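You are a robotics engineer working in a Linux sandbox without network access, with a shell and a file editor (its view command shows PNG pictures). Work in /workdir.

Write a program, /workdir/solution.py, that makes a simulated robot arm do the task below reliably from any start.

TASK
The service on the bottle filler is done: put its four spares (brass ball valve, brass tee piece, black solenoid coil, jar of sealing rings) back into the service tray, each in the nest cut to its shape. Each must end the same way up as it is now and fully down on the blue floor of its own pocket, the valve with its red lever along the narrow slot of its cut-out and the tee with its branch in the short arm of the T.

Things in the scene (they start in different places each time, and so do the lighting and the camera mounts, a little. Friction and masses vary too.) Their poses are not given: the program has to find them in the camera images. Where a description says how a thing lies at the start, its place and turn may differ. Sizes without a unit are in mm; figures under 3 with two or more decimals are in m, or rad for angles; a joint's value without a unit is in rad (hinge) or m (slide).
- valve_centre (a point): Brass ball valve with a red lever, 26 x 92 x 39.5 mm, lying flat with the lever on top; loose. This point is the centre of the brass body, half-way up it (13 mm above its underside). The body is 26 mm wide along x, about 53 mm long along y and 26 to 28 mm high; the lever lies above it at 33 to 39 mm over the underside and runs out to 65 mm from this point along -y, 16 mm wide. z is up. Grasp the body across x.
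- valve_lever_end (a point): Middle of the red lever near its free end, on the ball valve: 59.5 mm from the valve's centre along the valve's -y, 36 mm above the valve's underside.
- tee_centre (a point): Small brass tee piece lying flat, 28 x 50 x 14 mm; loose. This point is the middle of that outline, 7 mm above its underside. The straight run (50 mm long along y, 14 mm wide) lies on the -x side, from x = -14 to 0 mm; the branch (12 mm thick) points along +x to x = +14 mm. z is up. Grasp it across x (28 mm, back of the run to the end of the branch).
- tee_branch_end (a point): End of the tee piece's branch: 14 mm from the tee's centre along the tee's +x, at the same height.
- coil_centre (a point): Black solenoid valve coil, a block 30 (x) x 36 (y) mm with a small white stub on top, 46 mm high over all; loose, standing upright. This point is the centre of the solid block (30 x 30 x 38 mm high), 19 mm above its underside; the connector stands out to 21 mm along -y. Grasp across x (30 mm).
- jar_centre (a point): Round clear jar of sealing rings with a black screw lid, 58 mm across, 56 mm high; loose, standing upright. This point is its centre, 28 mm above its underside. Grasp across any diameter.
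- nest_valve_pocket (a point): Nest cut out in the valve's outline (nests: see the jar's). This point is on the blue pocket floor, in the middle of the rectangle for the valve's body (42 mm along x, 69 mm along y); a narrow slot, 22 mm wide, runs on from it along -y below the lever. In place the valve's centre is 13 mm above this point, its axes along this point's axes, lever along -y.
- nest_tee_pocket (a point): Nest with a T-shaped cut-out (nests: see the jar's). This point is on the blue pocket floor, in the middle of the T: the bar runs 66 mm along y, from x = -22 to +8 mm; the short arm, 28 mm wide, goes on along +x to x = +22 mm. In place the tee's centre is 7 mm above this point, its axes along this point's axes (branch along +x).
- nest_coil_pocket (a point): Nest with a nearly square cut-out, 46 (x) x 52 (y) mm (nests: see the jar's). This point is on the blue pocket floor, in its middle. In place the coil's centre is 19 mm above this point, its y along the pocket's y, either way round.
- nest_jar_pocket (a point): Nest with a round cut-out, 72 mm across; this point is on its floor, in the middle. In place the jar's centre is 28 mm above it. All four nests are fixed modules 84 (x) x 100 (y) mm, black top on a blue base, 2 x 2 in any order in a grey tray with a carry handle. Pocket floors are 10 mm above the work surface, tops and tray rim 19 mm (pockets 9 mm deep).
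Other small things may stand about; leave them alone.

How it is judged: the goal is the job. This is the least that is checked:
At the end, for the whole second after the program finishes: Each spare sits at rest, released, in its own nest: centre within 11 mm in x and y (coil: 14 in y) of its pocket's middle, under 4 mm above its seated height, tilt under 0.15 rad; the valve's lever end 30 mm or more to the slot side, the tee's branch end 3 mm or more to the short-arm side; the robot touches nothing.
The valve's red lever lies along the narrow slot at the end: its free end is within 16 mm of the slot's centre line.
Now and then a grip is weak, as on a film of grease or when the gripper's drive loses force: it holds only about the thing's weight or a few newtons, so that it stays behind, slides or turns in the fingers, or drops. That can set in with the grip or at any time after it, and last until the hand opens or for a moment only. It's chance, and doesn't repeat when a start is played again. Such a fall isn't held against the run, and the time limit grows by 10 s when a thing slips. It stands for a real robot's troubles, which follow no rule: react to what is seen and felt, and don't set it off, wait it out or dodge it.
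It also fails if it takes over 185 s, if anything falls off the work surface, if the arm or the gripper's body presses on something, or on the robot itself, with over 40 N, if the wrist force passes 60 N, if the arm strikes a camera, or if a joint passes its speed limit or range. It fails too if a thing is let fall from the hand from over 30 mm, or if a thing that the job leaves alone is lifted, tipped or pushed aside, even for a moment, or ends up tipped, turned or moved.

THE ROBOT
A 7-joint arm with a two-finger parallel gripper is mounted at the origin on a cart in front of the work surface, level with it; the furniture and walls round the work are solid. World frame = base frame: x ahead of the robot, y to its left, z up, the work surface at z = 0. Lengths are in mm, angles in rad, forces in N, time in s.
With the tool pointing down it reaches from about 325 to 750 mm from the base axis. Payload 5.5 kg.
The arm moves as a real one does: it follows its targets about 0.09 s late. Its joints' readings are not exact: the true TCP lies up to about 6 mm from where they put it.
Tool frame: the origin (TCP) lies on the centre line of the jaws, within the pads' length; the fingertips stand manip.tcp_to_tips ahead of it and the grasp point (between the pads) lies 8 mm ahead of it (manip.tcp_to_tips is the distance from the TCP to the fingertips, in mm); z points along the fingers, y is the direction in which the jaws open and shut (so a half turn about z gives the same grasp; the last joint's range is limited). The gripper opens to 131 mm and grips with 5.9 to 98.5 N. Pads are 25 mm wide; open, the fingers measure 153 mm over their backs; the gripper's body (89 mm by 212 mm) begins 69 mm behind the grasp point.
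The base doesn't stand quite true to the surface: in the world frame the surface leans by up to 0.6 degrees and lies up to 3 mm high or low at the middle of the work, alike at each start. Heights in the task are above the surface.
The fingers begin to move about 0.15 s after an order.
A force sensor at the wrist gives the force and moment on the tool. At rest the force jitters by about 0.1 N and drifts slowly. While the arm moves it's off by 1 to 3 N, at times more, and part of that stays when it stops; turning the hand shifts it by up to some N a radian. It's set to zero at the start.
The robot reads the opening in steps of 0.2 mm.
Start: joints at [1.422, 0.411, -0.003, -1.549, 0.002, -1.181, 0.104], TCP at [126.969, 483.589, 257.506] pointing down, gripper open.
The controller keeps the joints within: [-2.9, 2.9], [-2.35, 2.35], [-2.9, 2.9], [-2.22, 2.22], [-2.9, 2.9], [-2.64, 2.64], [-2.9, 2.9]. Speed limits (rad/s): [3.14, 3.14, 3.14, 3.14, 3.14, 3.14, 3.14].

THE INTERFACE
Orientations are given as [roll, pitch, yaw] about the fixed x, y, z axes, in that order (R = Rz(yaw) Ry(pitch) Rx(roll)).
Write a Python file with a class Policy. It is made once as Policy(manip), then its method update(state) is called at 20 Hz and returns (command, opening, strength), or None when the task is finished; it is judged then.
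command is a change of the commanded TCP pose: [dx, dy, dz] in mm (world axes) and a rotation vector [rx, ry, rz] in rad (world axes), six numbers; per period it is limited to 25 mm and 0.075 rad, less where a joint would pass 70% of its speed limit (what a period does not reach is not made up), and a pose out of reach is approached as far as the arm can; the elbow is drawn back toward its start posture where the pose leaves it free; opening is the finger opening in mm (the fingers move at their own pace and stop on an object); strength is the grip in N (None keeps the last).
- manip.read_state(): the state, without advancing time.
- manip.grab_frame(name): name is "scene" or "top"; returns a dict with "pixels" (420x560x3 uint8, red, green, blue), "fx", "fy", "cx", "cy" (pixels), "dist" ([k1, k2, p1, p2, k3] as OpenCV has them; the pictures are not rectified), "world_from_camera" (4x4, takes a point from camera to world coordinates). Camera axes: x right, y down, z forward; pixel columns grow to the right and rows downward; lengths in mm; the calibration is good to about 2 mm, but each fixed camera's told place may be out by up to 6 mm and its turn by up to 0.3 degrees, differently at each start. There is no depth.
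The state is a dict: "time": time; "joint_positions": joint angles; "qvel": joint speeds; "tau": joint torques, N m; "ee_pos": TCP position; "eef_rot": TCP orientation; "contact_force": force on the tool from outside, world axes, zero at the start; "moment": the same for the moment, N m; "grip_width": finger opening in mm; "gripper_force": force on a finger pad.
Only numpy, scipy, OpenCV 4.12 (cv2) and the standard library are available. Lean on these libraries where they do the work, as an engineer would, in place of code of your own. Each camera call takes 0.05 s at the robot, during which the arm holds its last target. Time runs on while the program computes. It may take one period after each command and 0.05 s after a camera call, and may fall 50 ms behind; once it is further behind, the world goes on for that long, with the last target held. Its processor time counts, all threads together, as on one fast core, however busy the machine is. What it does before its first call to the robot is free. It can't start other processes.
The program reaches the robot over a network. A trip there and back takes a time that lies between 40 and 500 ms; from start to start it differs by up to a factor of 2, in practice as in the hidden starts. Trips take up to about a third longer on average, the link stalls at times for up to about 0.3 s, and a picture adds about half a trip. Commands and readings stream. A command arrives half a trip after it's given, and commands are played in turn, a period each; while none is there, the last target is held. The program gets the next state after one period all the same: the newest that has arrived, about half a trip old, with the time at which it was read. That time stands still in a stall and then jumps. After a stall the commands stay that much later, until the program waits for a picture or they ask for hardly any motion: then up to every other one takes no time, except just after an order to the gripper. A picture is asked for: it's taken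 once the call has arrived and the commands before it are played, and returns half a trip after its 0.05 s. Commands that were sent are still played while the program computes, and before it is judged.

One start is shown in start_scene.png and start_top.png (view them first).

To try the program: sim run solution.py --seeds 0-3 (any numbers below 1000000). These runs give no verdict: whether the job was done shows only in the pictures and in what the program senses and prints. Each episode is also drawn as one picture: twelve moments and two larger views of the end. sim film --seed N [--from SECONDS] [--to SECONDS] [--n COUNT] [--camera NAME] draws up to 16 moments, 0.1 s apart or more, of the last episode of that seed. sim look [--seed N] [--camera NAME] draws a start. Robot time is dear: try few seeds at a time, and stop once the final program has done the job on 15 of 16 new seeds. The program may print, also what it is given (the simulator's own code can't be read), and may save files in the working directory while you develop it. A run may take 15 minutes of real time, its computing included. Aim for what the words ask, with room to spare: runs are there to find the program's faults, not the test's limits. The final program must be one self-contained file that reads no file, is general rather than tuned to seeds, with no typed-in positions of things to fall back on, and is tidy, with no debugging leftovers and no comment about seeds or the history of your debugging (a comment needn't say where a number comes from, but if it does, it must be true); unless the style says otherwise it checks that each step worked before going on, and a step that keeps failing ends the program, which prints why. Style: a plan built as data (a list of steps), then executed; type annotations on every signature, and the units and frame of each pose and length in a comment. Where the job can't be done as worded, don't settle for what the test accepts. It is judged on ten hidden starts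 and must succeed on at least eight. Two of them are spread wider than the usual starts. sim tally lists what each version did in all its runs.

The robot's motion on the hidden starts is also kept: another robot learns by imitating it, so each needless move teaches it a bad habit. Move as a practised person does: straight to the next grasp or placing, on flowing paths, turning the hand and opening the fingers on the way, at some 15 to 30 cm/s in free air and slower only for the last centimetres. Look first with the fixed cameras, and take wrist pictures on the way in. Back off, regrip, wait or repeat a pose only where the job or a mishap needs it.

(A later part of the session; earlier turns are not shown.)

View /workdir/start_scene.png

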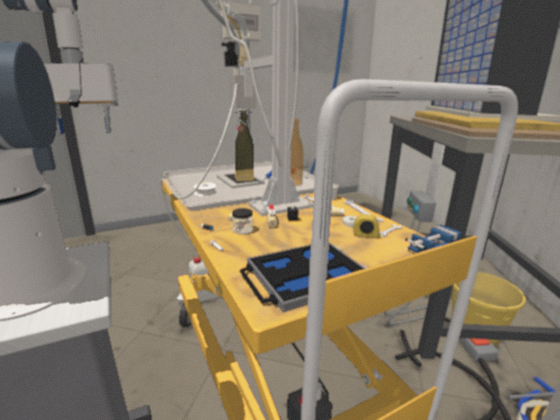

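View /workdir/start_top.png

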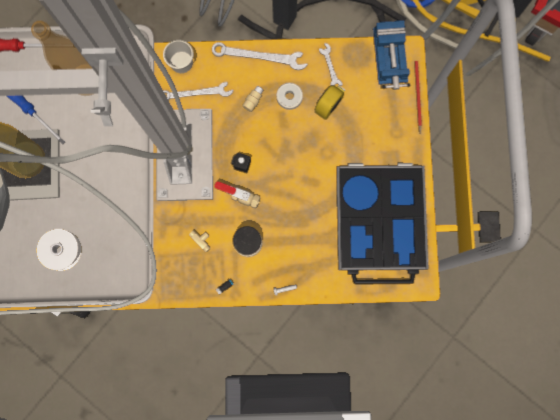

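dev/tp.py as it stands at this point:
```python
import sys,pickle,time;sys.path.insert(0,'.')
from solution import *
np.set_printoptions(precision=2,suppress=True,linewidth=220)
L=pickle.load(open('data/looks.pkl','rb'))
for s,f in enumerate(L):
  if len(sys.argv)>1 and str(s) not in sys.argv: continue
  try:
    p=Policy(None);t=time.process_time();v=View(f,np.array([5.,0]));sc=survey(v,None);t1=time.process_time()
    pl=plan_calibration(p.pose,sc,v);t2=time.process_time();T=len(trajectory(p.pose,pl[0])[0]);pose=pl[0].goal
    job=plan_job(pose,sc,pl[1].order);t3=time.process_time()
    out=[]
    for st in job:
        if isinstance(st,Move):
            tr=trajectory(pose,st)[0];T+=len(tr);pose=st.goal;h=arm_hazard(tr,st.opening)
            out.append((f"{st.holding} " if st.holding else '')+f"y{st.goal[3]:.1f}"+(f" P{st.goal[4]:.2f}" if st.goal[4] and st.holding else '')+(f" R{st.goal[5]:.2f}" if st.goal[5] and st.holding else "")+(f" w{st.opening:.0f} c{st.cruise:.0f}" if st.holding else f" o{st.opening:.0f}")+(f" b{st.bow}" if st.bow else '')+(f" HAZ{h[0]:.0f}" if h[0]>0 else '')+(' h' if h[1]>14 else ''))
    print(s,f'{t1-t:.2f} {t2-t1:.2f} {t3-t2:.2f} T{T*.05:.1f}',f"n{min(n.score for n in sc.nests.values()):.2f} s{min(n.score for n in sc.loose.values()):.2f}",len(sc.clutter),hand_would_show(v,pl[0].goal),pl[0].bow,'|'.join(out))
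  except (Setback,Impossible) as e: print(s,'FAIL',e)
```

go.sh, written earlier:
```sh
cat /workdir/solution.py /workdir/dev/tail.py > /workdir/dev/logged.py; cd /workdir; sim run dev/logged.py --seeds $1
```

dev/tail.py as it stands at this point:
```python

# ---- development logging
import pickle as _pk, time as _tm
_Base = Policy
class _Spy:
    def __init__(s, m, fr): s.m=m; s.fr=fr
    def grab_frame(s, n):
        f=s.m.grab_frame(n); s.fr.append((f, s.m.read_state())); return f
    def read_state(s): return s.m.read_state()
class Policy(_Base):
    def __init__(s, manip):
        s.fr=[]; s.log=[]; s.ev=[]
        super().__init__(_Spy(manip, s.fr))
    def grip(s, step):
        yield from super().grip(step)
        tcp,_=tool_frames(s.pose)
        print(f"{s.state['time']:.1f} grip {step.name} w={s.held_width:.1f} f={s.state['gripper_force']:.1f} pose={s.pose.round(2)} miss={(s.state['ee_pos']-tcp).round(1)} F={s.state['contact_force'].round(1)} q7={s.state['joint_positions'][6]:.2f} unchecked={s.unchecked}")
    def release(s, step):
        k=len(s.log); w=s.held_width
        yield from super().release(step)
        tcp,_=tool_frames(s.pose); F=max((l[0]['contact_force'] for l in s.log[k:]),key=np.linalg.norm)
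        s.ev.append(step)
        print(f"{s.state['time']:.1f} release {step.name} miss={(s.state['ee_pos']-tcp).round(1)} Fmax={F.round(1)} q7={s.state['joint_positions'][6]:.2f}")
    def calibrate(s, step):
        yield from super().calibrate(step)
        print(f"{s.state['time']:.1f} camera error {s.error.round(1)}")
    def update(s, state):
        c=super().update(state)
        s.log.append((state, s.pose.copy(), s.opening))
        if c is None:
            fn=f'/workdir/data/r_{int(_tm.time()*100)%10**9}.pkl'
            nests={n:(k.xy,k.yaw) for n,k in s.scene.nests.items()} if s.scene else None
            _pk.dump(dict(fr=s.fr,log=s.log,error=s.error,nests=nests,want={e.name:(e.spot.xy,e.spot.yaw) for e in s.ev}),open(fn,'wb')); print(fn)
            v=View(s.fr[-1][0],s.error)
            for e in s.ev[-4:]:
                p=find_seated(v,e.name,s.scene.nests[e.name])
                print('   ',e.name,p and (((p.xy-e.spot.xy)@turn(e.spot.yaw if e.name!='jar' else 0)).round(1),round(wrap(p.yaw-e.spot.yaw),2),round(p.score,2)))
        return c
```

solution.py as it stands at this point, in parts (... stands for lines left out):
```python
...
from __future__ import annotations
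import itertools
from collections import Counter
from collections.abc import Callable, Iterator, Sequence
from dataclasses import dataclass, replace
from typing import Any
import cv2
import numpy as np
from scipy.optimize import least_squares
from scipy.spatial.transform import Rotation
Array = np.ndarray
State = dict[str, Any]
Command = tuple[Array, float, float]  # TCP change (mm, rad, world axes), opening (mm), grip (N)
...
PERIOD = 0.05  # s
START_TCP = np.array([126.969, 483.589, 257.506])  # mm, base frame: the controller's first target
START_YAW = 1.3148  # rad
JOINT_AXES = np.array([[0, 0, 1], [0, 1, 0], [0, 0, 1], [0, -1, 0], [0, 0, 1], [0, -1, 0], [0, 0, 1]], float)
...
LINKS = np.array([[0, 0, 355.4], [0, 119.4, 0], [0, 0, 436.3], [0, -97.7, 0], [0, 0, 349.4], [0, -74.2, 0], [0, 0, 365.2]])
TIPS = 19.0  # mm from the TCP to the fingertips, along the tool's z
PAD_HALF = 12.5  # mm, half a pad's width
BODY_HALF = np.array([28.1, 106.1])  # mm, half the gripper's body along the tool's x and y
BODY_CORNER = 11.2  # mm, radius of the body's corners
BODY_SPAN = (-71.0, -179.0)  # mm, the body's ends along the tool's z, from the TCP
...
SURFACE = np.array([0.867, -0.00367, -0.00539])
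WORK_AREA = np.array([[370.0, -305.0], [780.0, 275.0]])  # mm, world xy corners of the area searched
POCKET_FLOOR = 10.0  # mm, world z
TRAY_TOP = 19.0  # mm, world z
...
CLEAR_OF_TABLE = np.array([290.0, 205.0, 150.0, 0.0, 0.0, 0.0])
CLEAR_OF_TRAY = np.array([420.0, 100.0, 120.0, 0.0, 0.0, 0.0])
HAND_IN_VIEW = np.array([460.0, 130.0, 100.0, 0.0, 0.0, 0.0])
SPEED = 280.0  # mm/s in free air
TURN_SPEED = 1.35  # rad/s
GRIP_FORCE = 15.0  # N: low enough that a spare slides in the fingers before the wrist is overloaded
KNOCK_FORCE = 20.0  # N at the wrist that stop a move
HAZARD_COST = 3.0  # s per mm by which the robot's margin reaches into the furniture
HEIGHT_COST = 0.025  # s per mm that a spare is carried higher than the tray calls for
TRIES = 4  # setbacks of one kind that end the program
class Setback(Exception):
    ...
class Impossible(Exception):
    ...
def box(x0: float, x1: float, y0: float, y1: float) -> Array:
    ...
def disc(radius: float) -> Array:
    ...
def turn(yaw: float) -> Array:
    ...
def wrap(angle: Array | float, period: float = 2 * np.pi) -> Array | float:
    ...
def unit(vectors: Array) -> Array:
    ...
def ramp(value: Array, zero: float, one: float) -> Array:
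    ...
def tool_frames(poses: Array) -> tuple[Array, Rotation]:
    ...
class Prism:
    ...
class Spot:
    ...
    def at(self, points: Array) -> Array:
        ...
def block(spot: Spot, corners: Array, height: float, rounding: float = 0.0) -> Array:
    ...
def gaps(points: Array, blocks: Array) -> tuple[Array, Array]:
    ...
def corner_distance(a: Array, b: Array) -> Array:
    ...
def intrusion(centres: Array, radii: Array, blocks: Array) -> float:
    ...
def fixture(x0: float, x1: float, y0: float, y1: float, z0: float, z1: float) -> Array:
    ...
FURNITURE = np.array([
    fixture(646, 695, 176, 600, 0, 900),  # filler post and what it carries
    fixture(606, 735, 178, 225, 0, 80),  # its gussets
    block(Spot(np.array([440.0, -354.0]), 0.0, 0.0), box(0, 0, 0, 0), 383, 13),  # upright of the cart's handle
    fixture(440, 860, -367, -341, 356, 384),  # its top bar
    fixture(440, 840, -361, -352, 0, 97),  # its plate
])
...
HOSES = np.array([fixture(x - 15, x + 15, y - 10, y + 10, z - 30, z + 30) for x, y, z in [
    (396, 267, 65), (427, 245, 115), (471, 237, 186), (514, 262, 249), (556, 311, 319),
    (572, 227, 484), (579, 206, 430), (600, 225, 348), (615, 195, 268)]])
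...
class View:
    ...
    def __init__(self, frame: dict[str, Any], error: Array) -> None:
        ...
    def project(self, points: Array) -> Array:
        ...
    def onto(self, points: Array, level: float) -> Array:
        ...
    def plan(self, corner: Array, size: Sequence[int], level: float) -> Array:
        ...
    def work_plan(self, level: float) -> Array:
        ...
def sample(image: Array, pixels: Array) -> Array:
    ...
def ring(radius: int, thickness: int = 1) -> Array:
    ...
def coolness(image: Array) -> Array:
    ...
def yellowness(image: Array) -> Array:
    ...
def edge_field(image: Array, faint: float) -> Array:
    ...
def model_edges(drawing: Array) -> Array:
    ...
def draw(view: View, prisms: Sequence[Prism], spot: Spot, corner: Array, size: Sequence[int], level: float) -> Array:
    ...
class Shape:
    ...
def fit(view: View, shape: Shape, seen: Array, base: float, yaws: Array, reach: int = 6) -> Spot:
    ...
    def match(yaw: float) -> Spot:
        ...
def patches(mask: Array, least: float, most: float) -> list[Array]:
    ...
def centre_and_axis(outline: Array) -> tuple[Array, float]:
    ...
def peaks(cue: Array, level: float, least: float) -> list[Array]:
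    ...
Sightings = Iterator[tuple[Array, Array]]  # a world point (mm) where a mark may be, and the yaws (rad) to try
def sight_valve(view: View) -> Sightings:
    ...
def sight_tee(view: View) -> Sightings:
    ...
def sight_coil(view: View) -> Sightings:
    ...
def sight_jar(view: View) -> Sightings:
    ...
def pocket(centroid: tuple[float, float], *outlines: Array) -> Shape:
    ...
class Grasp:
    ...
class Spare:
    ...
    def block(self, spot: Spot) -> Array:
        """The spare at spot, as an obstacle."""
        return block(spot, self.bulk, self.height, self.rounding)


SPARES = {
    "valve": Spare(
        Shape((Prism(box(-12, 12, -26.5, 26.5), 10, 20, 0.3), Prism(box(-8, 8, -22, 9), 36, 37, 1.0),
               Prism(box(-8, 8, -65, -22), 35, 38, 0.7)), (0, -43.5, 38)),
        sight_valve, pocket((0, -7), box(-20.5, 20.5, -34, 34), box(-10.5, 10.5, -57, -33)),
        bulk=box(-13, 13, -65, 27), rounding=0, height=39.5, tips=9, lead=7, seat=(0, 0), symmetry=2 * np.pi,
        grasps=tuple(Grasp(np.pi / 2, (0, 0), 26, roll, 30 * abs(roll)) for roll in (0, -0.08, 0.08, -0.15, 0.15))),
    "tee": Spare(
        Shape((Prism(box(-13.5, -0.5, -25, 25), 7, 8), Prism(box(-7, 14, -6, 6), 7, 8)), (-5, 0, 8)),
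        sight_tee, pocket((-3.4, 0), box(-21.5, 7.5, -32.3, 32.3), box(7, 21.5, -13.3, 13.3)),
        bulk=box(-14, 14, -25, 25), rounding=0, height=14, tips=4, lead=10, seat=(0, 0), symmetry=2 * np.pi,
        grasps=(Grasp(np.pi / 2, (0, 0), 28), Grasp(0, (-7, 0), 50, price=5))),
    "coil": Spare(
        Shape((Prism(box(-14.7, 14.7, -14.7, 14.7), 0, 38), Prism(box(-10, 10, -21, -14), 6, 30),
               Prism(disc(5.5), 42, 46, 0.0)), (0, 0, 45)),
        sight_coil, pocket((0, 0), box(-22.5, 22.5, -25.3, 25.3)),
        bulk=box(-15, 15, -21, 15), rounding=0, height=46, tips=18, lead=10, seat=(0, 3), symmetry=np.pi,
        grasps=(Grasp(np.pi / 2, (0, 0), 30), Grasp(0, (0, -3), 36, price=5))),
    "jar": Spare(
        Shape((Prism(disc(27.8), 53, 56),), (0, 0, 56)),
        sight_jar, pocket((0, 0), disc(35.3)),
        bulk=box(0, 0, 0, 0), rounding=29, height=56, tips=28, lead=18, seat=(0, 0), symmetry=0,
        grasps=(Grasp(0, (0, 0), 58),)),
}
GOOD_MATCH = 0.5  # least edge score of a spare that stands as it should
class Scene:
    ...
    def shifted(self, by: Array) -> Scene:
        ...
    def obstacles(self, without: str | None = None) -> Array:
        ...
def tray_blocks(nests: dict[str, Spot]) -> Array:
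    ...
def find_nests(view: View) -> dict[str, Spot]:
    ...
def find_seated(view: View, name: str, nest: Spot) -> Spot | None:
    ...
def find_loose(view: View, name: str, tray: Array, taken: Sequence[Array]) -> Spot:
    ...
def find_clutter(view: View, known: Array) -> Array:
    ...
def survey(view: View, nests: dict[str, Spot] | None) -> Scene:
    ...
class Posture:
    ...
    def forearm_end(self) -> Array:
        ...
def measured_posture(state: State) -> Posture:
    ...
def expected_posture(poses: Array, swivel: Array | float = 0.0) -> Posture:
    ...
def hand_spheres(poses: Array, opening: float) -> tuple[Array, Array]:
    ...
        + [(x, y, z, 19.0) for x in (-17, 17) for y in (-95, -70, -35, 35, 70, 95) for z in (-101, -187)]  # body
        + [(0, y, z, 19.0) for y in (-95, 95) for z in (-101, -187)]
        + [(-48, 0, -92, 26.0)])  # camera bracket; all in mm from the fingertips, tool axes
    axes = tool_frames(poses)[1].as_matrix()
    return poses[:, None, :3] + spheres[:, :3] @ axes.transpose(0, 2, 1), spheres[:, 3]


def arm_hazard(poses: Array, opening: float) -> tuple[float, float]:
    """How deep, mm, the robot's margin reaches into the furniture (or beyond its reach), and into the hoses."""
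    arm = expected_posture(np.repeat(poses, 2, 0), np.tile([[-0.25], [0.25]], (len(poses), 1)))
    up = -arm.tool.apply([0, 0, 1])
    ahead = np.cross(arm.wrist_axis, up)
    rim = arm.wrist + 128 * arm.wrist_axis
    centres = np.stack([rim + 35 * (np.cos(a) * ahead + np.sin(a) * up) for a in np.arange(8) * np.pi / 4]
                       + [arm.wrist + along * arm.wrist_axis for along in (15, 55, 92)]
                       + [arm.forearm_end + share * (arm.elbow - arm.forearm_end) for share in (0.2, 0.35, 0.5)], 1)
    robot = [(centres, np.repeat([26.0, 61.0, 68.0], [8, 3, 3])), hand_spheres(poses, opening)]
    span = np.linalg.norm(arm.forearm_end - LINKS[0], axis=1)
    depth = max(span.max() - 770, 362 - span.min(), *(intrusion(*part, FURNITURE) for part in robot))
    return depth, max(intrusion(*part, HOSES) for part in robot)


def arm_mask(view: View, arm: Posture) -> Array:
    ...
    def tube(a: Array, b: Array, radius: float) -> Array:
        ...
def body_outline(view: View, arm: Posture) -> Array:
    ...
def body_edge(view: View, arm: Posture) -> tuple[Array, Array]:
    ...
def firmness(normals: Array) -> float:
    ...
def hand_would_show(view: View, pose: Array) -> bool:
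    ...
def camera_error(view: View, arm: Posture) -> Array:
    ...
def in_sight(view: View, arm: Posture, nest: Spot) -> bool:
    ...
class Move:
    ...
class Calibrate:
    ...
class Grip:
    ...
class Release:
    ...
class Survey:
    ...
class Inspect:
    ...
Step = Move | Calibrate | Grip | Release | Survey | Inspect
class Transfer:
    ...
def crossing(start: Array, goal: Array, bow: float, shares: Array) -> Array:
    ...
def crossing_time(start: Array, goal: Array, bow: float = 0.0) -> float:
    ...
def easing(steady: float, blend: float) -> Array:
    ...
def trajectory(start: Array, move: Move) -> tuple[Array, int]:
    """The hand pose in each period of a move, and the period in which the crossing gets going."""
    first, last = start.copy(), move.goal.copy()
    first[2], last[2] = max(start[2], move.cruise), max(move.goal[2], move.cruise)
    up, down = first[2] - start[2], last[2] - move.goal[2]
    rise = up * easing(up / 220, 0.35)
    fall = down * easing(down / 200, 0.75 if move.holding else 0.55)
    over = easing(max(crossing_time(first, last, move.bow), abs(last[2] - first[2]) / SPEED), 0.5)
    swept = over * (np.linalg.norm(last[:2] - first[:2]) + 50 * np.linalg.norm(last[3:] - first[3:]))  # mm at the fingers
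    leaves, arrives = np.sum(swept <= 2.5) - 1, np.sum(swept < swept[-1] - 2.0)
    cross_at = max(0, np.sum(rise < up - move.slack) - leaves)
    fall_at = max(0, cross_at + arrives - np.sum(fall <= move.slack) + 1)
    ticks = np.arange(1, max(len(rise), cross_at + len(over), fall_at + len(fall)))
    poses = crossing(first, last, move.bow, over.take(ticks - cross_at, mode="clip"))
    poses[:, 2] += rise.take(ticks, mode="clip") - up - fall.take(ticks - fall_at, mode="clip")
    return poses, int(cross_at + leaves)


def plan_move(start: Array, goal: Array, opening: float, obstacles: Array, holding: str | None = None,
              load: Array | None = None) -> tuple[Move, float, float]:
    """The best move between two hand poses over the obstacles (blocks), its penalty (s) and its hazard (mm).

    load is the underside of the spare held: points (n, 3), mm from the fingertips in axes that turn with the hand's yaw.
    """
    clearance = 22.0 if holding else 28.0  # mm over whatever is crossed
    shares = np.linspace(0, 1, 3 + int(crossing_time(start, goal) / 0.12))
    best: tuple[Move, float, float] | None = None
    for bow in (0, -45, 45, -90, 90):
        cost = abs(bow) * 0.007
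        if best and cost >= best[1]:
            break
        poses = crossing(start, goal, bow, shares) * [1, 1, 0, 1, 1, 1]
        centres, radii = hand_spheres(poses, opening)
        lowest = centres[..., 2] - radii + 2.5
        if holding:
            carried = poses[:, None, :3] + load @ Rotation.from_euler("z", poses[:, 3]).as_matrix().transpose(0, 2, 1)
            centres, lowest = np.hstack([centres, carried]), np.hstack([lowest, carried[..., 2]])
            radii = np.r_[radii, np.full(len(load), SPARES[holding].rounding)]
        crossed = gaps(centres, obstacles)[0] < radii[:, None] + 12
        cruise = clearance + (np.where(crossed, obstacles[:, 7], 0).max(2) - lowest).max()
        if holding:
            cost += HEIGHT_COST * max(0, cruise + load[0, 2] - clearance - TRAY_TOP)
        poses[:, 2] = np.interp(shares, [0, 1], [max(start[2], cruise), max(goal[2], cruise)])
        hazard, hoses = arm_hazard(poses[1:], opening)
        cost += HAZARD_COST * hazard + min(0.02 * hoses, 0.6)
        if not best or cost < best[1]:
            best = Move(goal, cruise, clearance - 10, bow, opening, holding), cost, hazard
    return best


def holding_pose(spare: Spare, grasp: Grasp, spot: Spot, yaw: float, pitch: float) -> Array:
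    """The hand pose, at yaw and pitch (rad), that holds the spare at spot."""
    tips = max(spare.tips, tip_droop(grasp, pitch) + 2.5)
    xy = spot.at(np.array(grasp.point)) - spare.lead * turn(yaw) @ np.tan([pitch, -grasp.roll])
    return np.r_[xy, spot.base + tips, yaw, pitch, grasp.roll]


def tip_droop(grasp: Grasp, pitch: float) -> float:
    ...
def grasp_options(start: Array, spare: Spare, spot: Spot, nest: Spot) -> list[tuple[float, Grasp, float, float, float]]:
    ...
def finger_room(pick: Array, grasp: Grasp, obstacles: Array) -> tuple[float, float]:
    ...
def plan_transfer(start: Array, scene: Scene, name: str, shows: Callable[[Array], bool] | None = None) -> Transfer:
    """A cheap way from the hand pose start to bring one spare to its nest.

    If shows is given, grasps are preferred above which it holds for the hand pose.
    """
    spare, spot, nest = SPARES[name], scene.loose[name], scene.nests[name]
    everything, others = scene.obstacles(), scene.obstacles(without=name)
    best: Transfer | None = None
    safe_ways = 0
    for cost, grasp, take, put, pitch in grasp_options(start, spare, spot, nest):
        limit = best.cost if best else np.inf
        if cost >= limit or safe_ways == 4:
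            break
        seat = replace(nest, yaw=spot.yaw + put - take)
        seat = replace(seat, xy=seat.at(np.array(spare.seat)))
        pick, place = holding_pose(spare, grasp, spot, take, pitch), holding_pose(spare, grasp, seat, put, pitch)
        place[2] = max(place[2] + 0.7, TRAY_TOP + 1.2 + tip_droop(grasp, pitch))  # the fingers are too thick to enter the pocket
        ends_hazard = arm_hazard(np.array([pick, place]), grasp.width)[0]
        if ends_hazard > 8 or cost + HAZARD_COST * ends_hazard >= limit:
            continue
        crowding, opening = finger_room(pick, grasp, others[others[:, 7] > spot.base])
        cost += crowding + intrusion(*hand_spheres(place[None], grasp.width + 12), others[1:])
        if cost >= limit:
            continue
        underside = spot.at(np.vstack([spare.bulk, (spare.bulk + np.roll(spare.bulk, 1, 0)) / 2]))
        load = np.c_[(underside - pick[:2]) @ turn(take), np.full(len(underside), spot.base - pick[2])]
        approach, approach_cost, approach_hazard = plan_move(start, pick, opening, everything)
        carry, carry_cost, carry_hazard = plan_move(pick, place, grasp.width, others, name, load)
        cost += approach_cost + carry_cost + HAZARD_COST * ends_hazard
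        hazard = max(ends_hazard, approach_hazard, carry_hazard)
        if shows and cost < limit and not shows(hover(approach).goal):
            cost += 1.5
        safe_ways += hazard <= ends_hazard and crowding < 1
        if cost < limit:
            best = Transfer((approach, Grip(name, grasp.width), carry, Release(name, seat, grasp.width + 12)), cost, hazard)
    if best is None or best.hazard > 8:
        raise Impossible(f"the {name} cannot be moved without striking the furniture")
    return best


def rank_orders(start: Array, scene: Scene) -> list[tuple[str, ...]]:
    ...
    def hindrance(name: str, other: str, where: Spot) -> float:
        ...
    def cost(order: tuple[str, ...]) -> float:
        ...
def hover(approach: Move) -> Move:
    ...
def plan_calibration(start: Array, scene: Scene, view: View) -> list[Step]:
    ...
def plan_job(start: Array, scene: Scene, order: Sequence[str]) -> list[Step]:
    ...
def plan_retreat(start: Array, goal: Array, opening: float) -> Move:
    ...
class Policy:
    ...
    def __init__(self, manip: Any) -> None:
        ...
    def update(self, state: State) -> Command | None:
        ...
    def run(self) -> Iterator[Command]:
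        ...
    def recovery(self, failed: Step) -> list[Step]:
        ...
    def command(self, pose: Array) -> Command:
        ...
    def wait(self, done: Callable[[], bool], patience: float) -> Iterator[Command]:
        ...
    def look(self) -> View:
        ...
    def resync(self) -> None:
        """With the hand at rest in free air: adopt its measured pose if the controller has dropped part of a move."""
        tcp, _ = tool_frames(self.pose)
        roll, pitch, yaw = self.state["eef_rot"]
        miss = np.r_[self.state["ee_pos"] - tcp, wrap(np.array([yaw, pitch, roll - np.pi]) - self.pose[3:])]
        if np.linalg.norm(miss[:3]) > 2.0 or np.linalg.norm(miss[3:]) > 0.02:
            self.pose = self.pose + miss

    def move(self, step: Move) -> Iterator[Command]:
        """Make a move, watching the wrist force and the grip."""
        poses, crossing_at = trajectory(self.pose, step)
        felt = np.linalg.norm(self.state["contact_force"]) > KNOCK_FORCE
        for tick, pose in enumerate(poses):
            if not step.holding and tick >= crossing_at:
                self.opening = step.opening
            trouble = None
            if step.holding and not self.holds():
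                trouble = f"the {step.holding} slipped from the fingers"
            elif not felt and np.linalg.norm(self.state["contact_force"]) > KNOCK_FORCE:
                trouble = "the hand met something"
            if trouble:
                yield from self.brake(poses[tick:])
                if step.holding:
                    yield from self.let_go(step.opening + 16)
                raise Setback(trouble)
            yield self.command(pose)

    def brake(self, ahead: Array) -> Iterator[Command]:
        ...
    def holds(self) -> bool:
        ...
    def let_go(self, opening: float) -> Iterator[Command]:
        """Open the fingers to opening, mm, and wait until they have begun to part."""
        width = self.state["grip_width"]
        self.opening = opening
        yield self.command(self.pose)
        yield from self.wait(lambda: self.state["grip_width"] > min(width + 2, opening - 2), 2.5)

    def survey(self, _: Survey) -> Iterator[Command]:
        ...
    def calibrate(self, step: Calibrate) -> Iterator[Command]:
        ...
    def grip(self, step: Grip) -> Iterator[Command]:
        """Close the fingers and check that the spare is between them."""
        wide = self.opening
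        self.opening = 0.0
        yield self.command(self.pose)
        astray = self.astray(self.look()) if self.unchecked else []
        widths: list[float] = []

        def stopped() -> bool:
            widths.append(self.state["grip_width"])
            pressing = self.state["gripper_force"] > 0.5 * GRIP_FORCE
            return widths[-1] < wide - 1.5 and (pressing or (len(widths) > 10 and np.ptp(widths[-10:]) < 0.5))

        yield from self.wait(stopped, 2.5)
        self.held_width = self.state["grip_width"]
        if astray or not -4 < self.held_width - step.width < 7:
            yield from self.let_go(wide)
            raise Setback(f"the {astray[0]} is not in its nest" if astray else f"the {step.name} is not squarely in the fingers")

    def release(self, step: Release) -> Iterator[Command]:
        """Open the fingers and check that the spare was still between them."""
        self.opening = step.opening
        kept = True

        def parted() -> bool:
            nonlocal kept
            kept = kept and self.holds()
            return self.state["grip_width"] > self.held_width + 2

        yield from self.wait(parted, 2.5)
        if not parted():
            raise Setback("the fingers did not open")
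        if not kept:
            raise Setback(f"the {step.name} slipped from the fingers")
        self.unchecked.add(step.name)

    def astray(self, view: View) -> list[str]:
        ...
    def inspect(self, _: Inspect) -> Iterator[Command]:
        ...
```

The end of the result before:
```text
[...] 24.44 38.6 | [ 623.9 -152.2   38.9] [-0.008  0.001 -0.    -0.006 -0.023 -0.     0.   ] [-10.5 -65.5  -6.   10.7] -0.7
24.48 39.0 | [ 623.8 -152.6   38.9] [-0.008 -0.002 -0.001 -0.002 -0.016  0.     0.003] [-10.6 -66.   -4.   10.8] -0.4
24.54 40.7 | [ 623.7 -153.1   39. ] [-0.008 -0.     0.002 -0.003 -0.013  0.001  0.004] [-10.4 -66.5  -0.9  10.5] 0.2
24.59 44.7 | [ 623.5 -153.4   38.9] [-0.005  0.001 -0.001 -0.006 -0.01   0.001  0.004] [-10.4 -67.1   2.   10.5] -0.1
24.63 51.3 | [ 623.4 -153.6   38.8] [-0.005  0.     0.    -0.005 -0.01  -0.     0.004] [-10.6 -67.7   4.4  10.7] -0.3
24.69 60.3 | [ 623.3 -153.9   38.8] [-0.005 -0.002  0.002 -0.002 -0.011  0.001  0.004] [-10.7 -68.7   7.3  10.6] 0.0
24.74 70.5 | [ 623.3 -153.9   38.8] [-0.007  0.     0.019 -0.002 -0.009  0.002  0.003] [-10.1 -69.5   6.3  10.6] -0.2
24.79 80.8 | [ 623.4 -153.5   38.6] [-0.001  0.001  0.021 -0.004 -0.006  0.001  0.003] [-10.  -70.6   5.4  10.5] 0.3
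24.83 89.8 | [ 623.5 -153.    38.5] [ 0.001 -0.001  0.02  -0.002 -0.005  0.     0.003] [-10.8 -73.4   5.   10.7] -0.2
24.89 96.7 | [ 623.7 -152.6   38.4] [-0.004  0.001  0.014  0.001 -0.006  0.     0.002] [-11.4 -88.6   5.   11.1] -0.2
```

```bash
cd /workdir; cat > dev/ts.py <<'E'
import sys,pickle,glob;sys.path.insert(0,'.')
from solution import *
np.set_printoptions(precision=2,suppress=True,linewidth=220)
for fn,key in (('data/r_922403915.pkl','log'),(glob.glob('data/p3_*')[0],1)):
  for l in pickle.load(open(fn,'rb'))[key][::22]:
    st=l[0];m=measured_posture(st);r,p,y=st['eef_rot'];tip=m.tcp+m.tool.apply([0,0,19]);pose=np.r_[tip,y,p,wrap(r-np.pi)]
    sw=np.arange(-.8,.8,.02);e=expected_posture(np.tile(pose,(len(sw),1)),sw[:,None]);d=np.linalg.norm(e.wrist_axis-m.wrist_axis,axis=1)*140;k=d.argmin()
    print(tip.round(),f"q3 {st['joint_positions'][2]:.2f} swivel {sw[k]:.2f} err {d[k]:.1f} elbow err {np.linalg.norm(e.elbow[k]-m.elbow):.0f}",(m.wrist_axis-e.wrist_axis[40])*140)
E
python3 dev/ts.py
```

```text
[125. 480. 236.] q3 -0.00 swivel 0.00 err 0.4 elbow err 1 [ 0.05  0.35 -0.  ]
[200. 386. 204.] q3 -0.10 swivel 0.04 err 0.8 elbow err 2 [1.8  4.55 0.  ]
[382. 141. 121.] q3 -0.18 swivel 0.06 err 1.3 elbow err 2 [11.26  5.08  0.03]
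[464.  44.  75.] q3 -0.11 swivel 0.04 err 1.3 elbow err 2 [8.64 1.34 0.05]
[463.  42.  26.] q3 -0.09 swivel 0.04 err 1.1 elbow err 2 [ 7.35  1.04 -0.  ]
[ 489. -105.   71.] q3 -0.06 swivel 0.02 err 0.7 elbow err 1 [ 4.04 -0.56  0.01]
[ 512. -218.   39.] q3 -0.00 swivel -0.02 err 1.0 elbow err 2 [-1.94  0.63 -0.  ]
[ 522. -199.   94.] q3 0.02 swivel -0.02 err 0.7 elbow err 2 [-3.26  0.92  0.  ]
[645.  21.  74.] q3 0.23 swivel -0.18 err 0.3 elbow err 4 [-17.73  -1.49   0.11]
[643.  14.  60.] q3 0.18 swivel -0.14 err 0.8 elbow err 4 [-15.15  -0.84  -0.07]
[ 553. -106.   60.] q3 -0.22 swivel 0.14 err 0.3 elbow err 1 [21.   -5.04  1.64]
[ 528. -136.   25.] q3 -0.21 swivel 0.14 err 0.5 elbow err 2 [24.36 -6.69  1.88]
[531. -79.  87.] q3 -0.28 swivel 0.18 err 1.2 elbow err 3 [27.19 -3.12  1.64]
[534. 101.  66.] q3 -0.40 swivel 0.28 err 0.0 elbow err 2 [38.34  4.99  0.43]
[539.  92.  50.] q3 -0.24 swivel 0.16 err 0.5 elbow err 1 [23.48  3.88  0.05]
[ 630. -171.   54.] q3 0.19 swivel -0.16 err 0.2 elbow err 3 [-16.24   2.09  -0.07]
[ 621. -237.   21.] q3 0.23 swivel -0.20 err 0.0 elbow err 4 [-19.84   4.4   -0.02]
[ 641. -155.   76.] q3 0.25 swivel -0.20 err 0.4 elbow err 4 [-19.28   1.85   0.05]
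[671. -36.   3.] q3 0.26 swivel -0.24 err 0.9 elbow err 6 [-22.93  -2.32   0.  ]
[ 630. -141.   43.] q3 0.12 swivel -0.10 err 0.2 elbow err 2 [-10.84   1.13  -0.01]
[ 624. -153.   19.] q3 0.11 swivel -0.10 err 0.1 elbow err 2 [-11.02   1.39   0.01]
[524. -26. 102.] q3 0.02 swivel -0.02 err 0.2 elbow err 1 [-3.17 -0.16  0.  ]
[125. 480. 236.] q3 -0.00 swivel 0.00 err 0.4 elbow err 1 [ 0.05  0.35 -0.  ]
[190. 379. 199.] q3 -0.09 swivel 0.02 err 1.4 elbow err 3 [1.52 4.04 0.  ]
[302. 199. 131.] q3 -0.18 swivel 0.04 err 1.7 elbow err 3 [7.43 5.89 0.02]
[449. 188.  55.] q3 -0.07 swivel 0.02 err 1.2 elbow err 2 [ 4.32  2.17 -0.02]
[451. 193.  56.] q3 -0.06 swivel 0.02 err 0.3 elbow err 1 [3.46 1.79 0.  ]
[451. 201.  57.] q3 -0.06 swivel 0.02 err 0.4 elbow err 1 [2.85 1.53 0.01]
[450. 208.  56.] q3 -0.05 swivel 0.02 err 0.9 elbow err 2 [ 2.35  1.31 -0.  ]
[450. 214.  56.] q3 -0.05 swivel 0.02 err 1.3 elbow err 3 [ 1.93  1.11 -0.  ]
[450. 221.  56.] q3 -0.04 swivel 0.02 err 1.7 elbow err 3 [ 1.56  0.92 -0.  ]
[448. 219.  54.] q3 -0.03 swivel 0.00 err 0.4 elbow err 1 [ 0.31  0.18 -0.  ]
[451. 125.  83.] q3 0.17 swivel -0.10 err 0.6 elbow err 3 [-17.29  -7.91  -0.  ]
[450. 100.  91.] q3 0.46 swivel -0.22 err 1.7 elbow err 7 [-37.46 -18.73   0.02]
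[459.  86.  92.] q3 0.38 swivel -0.20 err 0.9 elbow err 6 [-32.5  -13.97  -0.17]
[483.  42.  92.] q3 0.04 swivel -0.04 err 0.7 elbow err 2 [-6.03 -1.22 -0.02]
[514. -15.  91.] q3 -0.22 swivel 0.12 err 0.8 elbow err 2 [18.83 -0.16  0.03]
[543. -64.  90.] q3 -0.34 swivel 0.22 err 0.9 elbow err 3 [29.5  -4.17  0.01]
[558. -97.  89.] q3 -0.32 swivel 0.22 err 0.7 elbow err 3 [27.36 -5.2  -0.02]
[ 560. -100.   91.] q3 -0.25 swivel 0.18 err 1.0 elbow err 2 [21.04 -3.62  0.01]
[ 560. -100.   92.] q3 -0.37 swivel 0.26 err 0.1 elbow err 2 [30.81 -6.53  0.11]
```

```bash
cd /workdir; python3 - <<'E'
s=open('solution.py').read()
def rep(a,b,n=1):
    global s
    assert s.count(a)==n,(a,s.count(a)); s=s.replace(a,b)
def between(a,b,new):
    global s
    i=s.index(a);j=s.index(b,i);s=s[:i]+new+s[j:]
between("def arm_hazard(","    up = -arm",'''def arm_hazard(poses: Array, opening: float, swing: Array | float = 0.25) -> tuple[float, float]:
    """How deep, mm, the robot's margin reaches into the furniture (or beyond its reach), and into the hoses.

    The elbow is taken to be anywhere from a little to the right to swing (rad, for each hand pose) to the left.
    """
    swivels = np.r_[np.full(len(poses), -0.25), np.broadcast_to(swing, len(poses))]
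    arm = expected_posture(np.vstack([poses, poses]), swivels[:, None])
''')
rep('''    best: tuple[Move, float, float] | None = None
''','''    swing = np.interp(shares, [0, 0.6], [0.25, max(0.25, 0.16 + 0.08 * (start[3] - goal[3]))])  # the elbow shares in a turn
    best: tuple[Move, float, float] | None = None
''')
rep("arm_hazard(poses[1:], opening)","arm_hazard(poses[1:], opening, swing[1:])")
rep('''    return poses, int(cross_at + leaves)''','''    moving = np.linalg.norm((poses - move.goal) * [1, 1, 1, 100, 100, 100], axis=1) > 0.5
    return np.vstack([poses[moving], move.goal]), int(min(cross_at + leaves, moving.sum()))''')
rep("(0, 0), 58)","(0, 0), 56.5)")
rep("tips=4, lead","tips=4.5, lead");rep("pitch) + 2.5)","pitch) + 3.3)")
rep("max(place[2] + 0.7, TRAY_TOP + 1.2 +","max(place[2] + 1.5, TRAY_TOP + 2.2 +")
between("    def wait(","    def look(",'''    def wait(self, done: Callable[[], bool], patience: float, ease_from: float) -> Iterator[Command]:
        """Wait on the fingers until done, or for patience, s.

        A hand that has just come down sags a few mm while its joints' friction turns round,
        so from ease_from, s, when the fingers have acted, it is eased up by as much.
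        """
        for tick in range(round(patience / PERIOD)):
            if done():
                return
            easing_up = 0 <= tick - round(ease_from / PERIOD) < 4
            yield self.command(self.pose + [0, 0, 1.0 * easing_up, 0, 0, 0])

''')
rep("opening - 2), 2.5)","opening - 2), 2.5, 0.1)")
rep("self.wait(stopped, 2.5)","self.wait(stopped, 2.5, 0.15)")
rep("self.wait(parted, 2.5)","self.wait(parted, 2.5, 0.1)")
open('solution.py','w').write(s)
E
cat >> dev/tail.py <<'E'
    def move(s, step):
        yield from super().move(step)
E
python3 - <<'E'
s=open('/workdir/dev/tail.py').read()
s=s.replace("import pickle as _pk","np.set_printoptions(suppress=True,linewidth=200)\nimport pickle as _pk")
s=s[:s.index("    def move(s")]
s=s.replace("            v=View(s.fr[-1]","""            Q=[l[0] for l in s.log];Fz=[np.linalg.norm(q['contact_force']) for q in Q];k=int(np.argmax(Fz));near=999
            for q in Q[::2]:
                m=measured_posture(q);up=-m.tool.apply([0,0,1]);ah=np.cross(m.wrist_axis,up)
                pts=[m.wrist+d*m.wrist_axis+47*(np.cos(a)*ah+np.sin(a)*up) for a in np.arange(16)*np.pi/8 for d in(-25,20,60,100,140)]
                pts=np.vstack([pts,m.tcp+m.tool.apply([(x,y,z) for x in(-25,0,25) for y in(-104,-70,70,104) for z in(-71,-179)])])
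                dd=corner_distance(*gaps(pts,FURNITURE)).min(0)
                near=min((near,(round(dd.min(),1),int(dd.argmin()),round(q['time'],1))) if near!=999 else [(round(dd.min(),1),int(dd.argmin()),q['time'])])
            print(f"maxF {Fz[k]:.1f} at {Q[k]['time']:.1f}; nearest furniture {near}; q3 {min(q['joint_positions'][2] for q in Q):.2f}; max|q| {np.abs([q['joint_positions'] for q in Q]).max(0).round(2)}")
            v=View(s.fr[-1]""").replace("np.linalg.norm(q['c","np.linalg.norm(q['c").replace("round(wrap(p.yaw-e.spot.yaw),2)","float(round(wrap(p.yaw-e.spot.yaw),2))")
open('/workdir/dev/tail.py','w').write(s)
E
python3 dev/tp.py | grep -E "HAZ|FAIL| R"; bash dev/go.sh 16,20,14,2
```

```text
1 0.45 0.06 0.10 T21.5 n0.77 s0.68 3 True 0 y0.5 o72 h|jar y0.5 w56 c69 b-45|y0.9 o46 h|coil y0.2 w30 c59 b45 h|y-2.2 o44 HAZ0|tee y0.2 w28 c46 b45 HAZ0|y-0.8 o42|valve y-3.0 w26 c55|y-2.4 o38
4 0.42 0.02 0.07 T19.7 n0.67 s0.66 4 True 0 y1.3 o72|jar y1.3 w56 c69|y1.7 o46|coil y-0.2 P-0.08 w30 c59|y-1.8 o42 h|valve y-0.2 w26 c50 b45 HAZ1 h|y0.3 o44|tee y-0.2 w28 c46|y-0.2 o40
14 0.48 0.28 0.05 T22.1 n0.77 s0.68 3 True -90 y2.4 o42|valve y0.1 P-0.08 R-0.08 w26 c50 b45|y-2.2 o44|tee y0.1 w28 c46 b45|y0.1 o72|jar y0.1 w56 c69|y-0.9 o46|coil y0.1 w30 c59|y0.1 o42
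20 0.51 0.10 0.10 T20.3 n0.91 s0.71 3 True 0 y1.3 o72|jar y1.3 w56 c69 b-90|y0.6 o46|coil y-0.0 w30 c59 b-90|y0.3 o44|tee y0.0 w28 c46|y-0.6 o42 HAZ2 h|valve y-3.1 P-0.08 R0.08 w26 c50 HAZ2 h|y-2.4 o38
38 0.44 0.07 0.07 T21.8 n0.73 s0.67 4 True 0 y1.7 o72 h|jar y1.7 w56 c90 h|y2.7 o44 HAZ0|tee y0.0 w28 c46|y0.2 o42|valve y-3.1 w26 c50|y-1.4 o46|coil y0.0 w30 c59|y0.0 o42
seed 16: ran (28.12 s, 0.88 s of it while the program computed)
  peaks (forces smoothed over 0.04 s; joint_speed as a share of its limit): {'wrist_N': 12.8, 'joint_speed': 0.41}
  printed:
    3.9 camera error [-1.8 -3.8]
    5.3 grip coil w=29.9 f=15.0 pose=[490.78   1.09  22.    -0.95   0.     0.  ] miss=[-1.7 -0.3 -6.3] F=[-1.   1.4 -1.9] q7=0.84 unchecked=set()
    7.5 release coil miss=[ 1.8  1.4 -2.6] Fmax=[-4.   1.2 15.9] q7=-0.07
    10.3 grip tee w=49.7 f=15.0 pose=[701.61  87.84   6.27   1.19  -0.24   0.  ] miss=[-0.4 -0.1  0. ] F=[-0.2  0.1 -0.7] q7=-0.99 unchecked=set()
    13.8 release tee miss=[-1.  -0.6 -6.3] Fmax=[-0.7  2.5 11.9] q7=1.60
    16.8 grip valve w=25.6 f=15.0 pose=[423.55 169.06   9.    -1.54   0.     0.  ] miss=[0.2 0.8 0.5] F=[-0.3  1.9 -0.2] q7=1.86 unchecked=set()
    19.6 release valve miss=[-0.2  0.2 -4.5] Fmax=[ 2.   1.6 -1.5] q7=2.70
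    22.2 grip jar w=57.1 f=15.0 pose=[525.36  72.59  28.    -2.     0.     0.  ] miss=[0.3 0.6 0.5] F=[ 0.2  2.2 -0.3] q7=2.23 unchecked=set()
    24.4 release jar miss=[ 0.  -0.5 -3.9] Fmax=[ 0.4  2.3 -0.5] q7=1.90
    26.3 s: all four spares are seen seated in their nests
    /workdir/data/r_922424023.pkl
    maxF 16.4 at 7.4; nearest furniture (np.float64(21.9), 0, 13.0); q3 -0.48; max|q| [1.42 1.09 0.49 1.88 0.35 1.18 2.73]
        coil (array([ 4.4, -6.4]), -0.06, 0.65)
        tee (array([-4.8,  1.9]), -0.02, 0.97)
        valve (array([-3.2, -1.5]), 0.0, 1.02)
        jar (array([-0.7, -0. ]), -1.63, 0.68)
seed 20: ran (29.08 s, 0.92 s of it while the program computed)
  peaks (forces smoothed over 0.04 s; joint_speed as a share of its limit): {'wrist_N': 19.11, 'joint_speed': 0.44}
  printed:
    3.8 camera error [-0.  -3.5]
    5.3 grip jar w=57.1 f=15.0 pose=[496.08 107.4   32.     1.31   0.     0.  ] miss=[-0.2  0.2 -4.4] F=[-0.3 -0.1  1.6] q7=-1.05 unchecked=set()
    8.2 release jar miss=[ 0.7  0.4 -3.1] Fmax=[ 1.6 -0.3 -0.5] q7=-1.45
    10.6 grip coil w=30.2 f=14.8 pose=[560.35 -57.51  18.     0.59   0.     0.  ] miss=[0.7 0.  1.2] F=[1.2 0.3 0.1] q7=-0.66 unchecked={'jar'}
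    13.3 release coil miss=[-0.4 -0.1 -4.5] Fmax=[ 2.8 -1.8 -2. ] q7=-0.33
    16.2 grip tee w=27.8 f=15.0 pose=[536.05  21.12   4.5    0.35   0.     0.  ] miss=[ 1.1 -0.   1.2] F=[ 1.7 -0.2 -0.2] q7=-0.19 unchecked=set()
    18.7 release tee miss=[ 0.8 -0.  -3.5] Fmax=[ 1.8 -2.6  0.4] q7=-0.39
    21.7 grip valve w=25.8 f=14.9 pose=[616.05  72.3    9.    -0.6    0.16   0.08] miss=[-0.1  0.1 -0.4] F=[ 2.2 -1.8  0.6] q7=0.67 unchecked=set()
    25.1 release valve miss=[-1.6 -0.  -6.1] Fmax=[-1.7 -3.  -2.4] q7=2.54
    27.3 s: all four spares are seen seated in their nests
    /workdir/data/r_922423600.pkl
    maxF 19.8 at 11.1; nearest furniture (np.float64(14.9), 4, 18.7); q3 -0.45; max|q| [1.42 0.96 0.45 1.86 0.56 1.18 2.65]
        jar (array([1.7, 0.3]), -1.56, 0.75)
        coil (array([-0.3, -0.7]), 0.04, 0.78)
        tee (array([1. , 4.5]), 0.04, 0.91)
        valve (array([-0.8,  2.3]), -0.02, 0.92)
seed 14: ran (31.54 s, 1.05 s of it while the program computed)
  peaks (forces smoothed over 0.04 s; joint_speed as a share of its limit): {'wrist_N': 14.85, 'joint_speed': 0.52}
  printed:
    4.9 camera error [-2.2  9.6]
    6.5 grip valve w=25.8 f=15.0 pose=[650.4   57.07  13.     2.39  -0.16   0.  ] miss=[ 0.1  0.8 -4.1] F=[ 0.1  0.6 -0.8] q7=-2.22 unchecked=set()
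    9.7 release valve miss=[-0.2  0.  -4.5] Fmax=[-0.4  1.2 -2.9] q7=-0.76
    13.3 grip tee w=27.8 f=15.0 pose=[688.76 -33.18   4.5   -2.16   0.     0.  ] miss=[-1.1 -0.  -2.2] F=[-0.3  0.3 -0.4] q7=2.08 unchecked=set()
    16.6 release tee miss=[-1.   0.3 -3.9] Fmax=[-1.6  0.3 -1.5] q7=-0.33
    19.2 grip jar w=56.6 f=15.0 pose=[545.9  -15.69  28.     0.15   0.     0.  ] miss=[ 0.3 -0.2  0.3] F=[-0.  -0.2 -0.7] q7=-0.01 unchecked=set()
    21.5 release jar miss=[ 1.8  1.3 -3.2] Fmax=[-0.3 -0.7  6.7] q7=-0.32
    24.7 grip coil w=29.9 f=15.0 pose=[431.58 105.03  18.    -0.93   0.     0.  ] miss=[0.9 0.8 1.4] F=[-0.3  1.6  7.6] q7=1.10 unchecked=set()
    27.3 release coil miss=[ 0.1 -0.1 -3.6] Fmax=[-1.5 -1.3 -1.3] q7=-0.17
    29.7 s: all four spares are seen seated in their nests
    /workdir/data/r_922424045.pkl
    maxF 16.0 at 25.2; nearest furniture (np.float64(14.6), 0, 6.8); q3 -0.43; max|q| [1.42 1.16 0.43 2.02 0.47 1.23 2.26]
        valve (array([-0.9,  5.1]), -0.04, 0.9)
        tee (array([5.5, 4.8]), -0.02, 0.94)
        jar (array([3. , 1.7]), -1.42, 0.76)
        coil (array([ 0.4, -4.1]), 0.0, 0.7)
seed 2: ran (38.02 s, 0.97 s of it while the program computed)
  peaks (forces smoothed over 0.04 s; joint_speed as a share of its limit): {'wrist_N': 14.08, 'joint_speed': 0.51}
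  printed:
    3.4 camera error [5.4 2.6]
    4.9 grip valve w=25.8 f=15.0 pose=[437.61 160.21  13.     0.11   0.     0.  ] miss=[-0.7 -0.1 -5.2] F=[-1.1  0.6  4.3] q7=0.18 unchecked=set()
    9.0 release valve miss=[ 1.2 -0.3 -2.8] Fmax=[ 0.1  0.6 -3.9] q7=2.75
    11.9 grip coil w=29.9 f=14.9 pose=[685.98 -64.26  18.    -1.62   0.     0.  ] miss=[-0.2 -0.2 -0.3] F=[-0.  -0.5 -1.2] q7=1.66 unchecked=set()
    14.5 release coil miss=[-2.2  0.1 -3.6] Fmax=[-4.2  1.8 14.6] q7=0.00
    17.9 grip tee w=27.8 f=15.0 pose=[514.93 218.11   4.5   -0.63   0.     0.  ] miss=[0.1 0.7 0.6] F=[-0.8 -0.3  1.1] q7=1.14 unchecked=set()
    21.6 release tee miss=[ 1.3 -0.8 -2.8] Fmax=[-0.7  1.5 -0.6] q7=2.78
    24.3 grip jar w=56.6 f=15.0 pose=[621.23  47.1   28.    -2.1    0.08   0.  ] miss=[-0.1 -0.3 -0.5] F=[-1.3  0.6  1.6] q7=2.16 unchecked=set()
    25.8 s: the jar slipped from the fingers
    31.5 grip jar w=57.1 f=15.0 pose=[619.18  47.82  32.     0.8   -0.08   0.  ] miss=[-2.6 -1.2 -7.4] F=[ 0.2 -0.7 -1. ] q7=-0.53 unchecked=set()
    33.8 release jar miss=[-2.1 -1.1 -7.5] Fmax=[ 0.3 -2.3  0.6] q7=-0.93
    36.2 s: all four spares are seen seated in their nests
    /workdir/data/r_922426312.pkl
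    maxF 15.3 at 14.3; nearest furniture (np.float64(12.9), 0, 24.8); q3 -0.47; max|q| [1.42 1.1  0.47 2.18 0.48 1.18 2.8 ]
        valve (array([-2.9,  5.6]), -0.04, 1.03)
        coil (array([-1.5, -1.2]), 3.1, 0.54)
        tee (array([-2.1,  4.5]), 0.02, 0.96)
        jar (array([-1.3,  0.7]), -1.73, 0.82)
seed 2 drawn, picture: /workdir/pics/film_12_2.png
seed 14 drawn, picture: /workdir/pics/film_12_14.png
seed 16 drawn, picture: /workdir/pics/film_12_16.png
seed 20 drawn, picture: /workdir/pics/film_12_20.png
4 run
```

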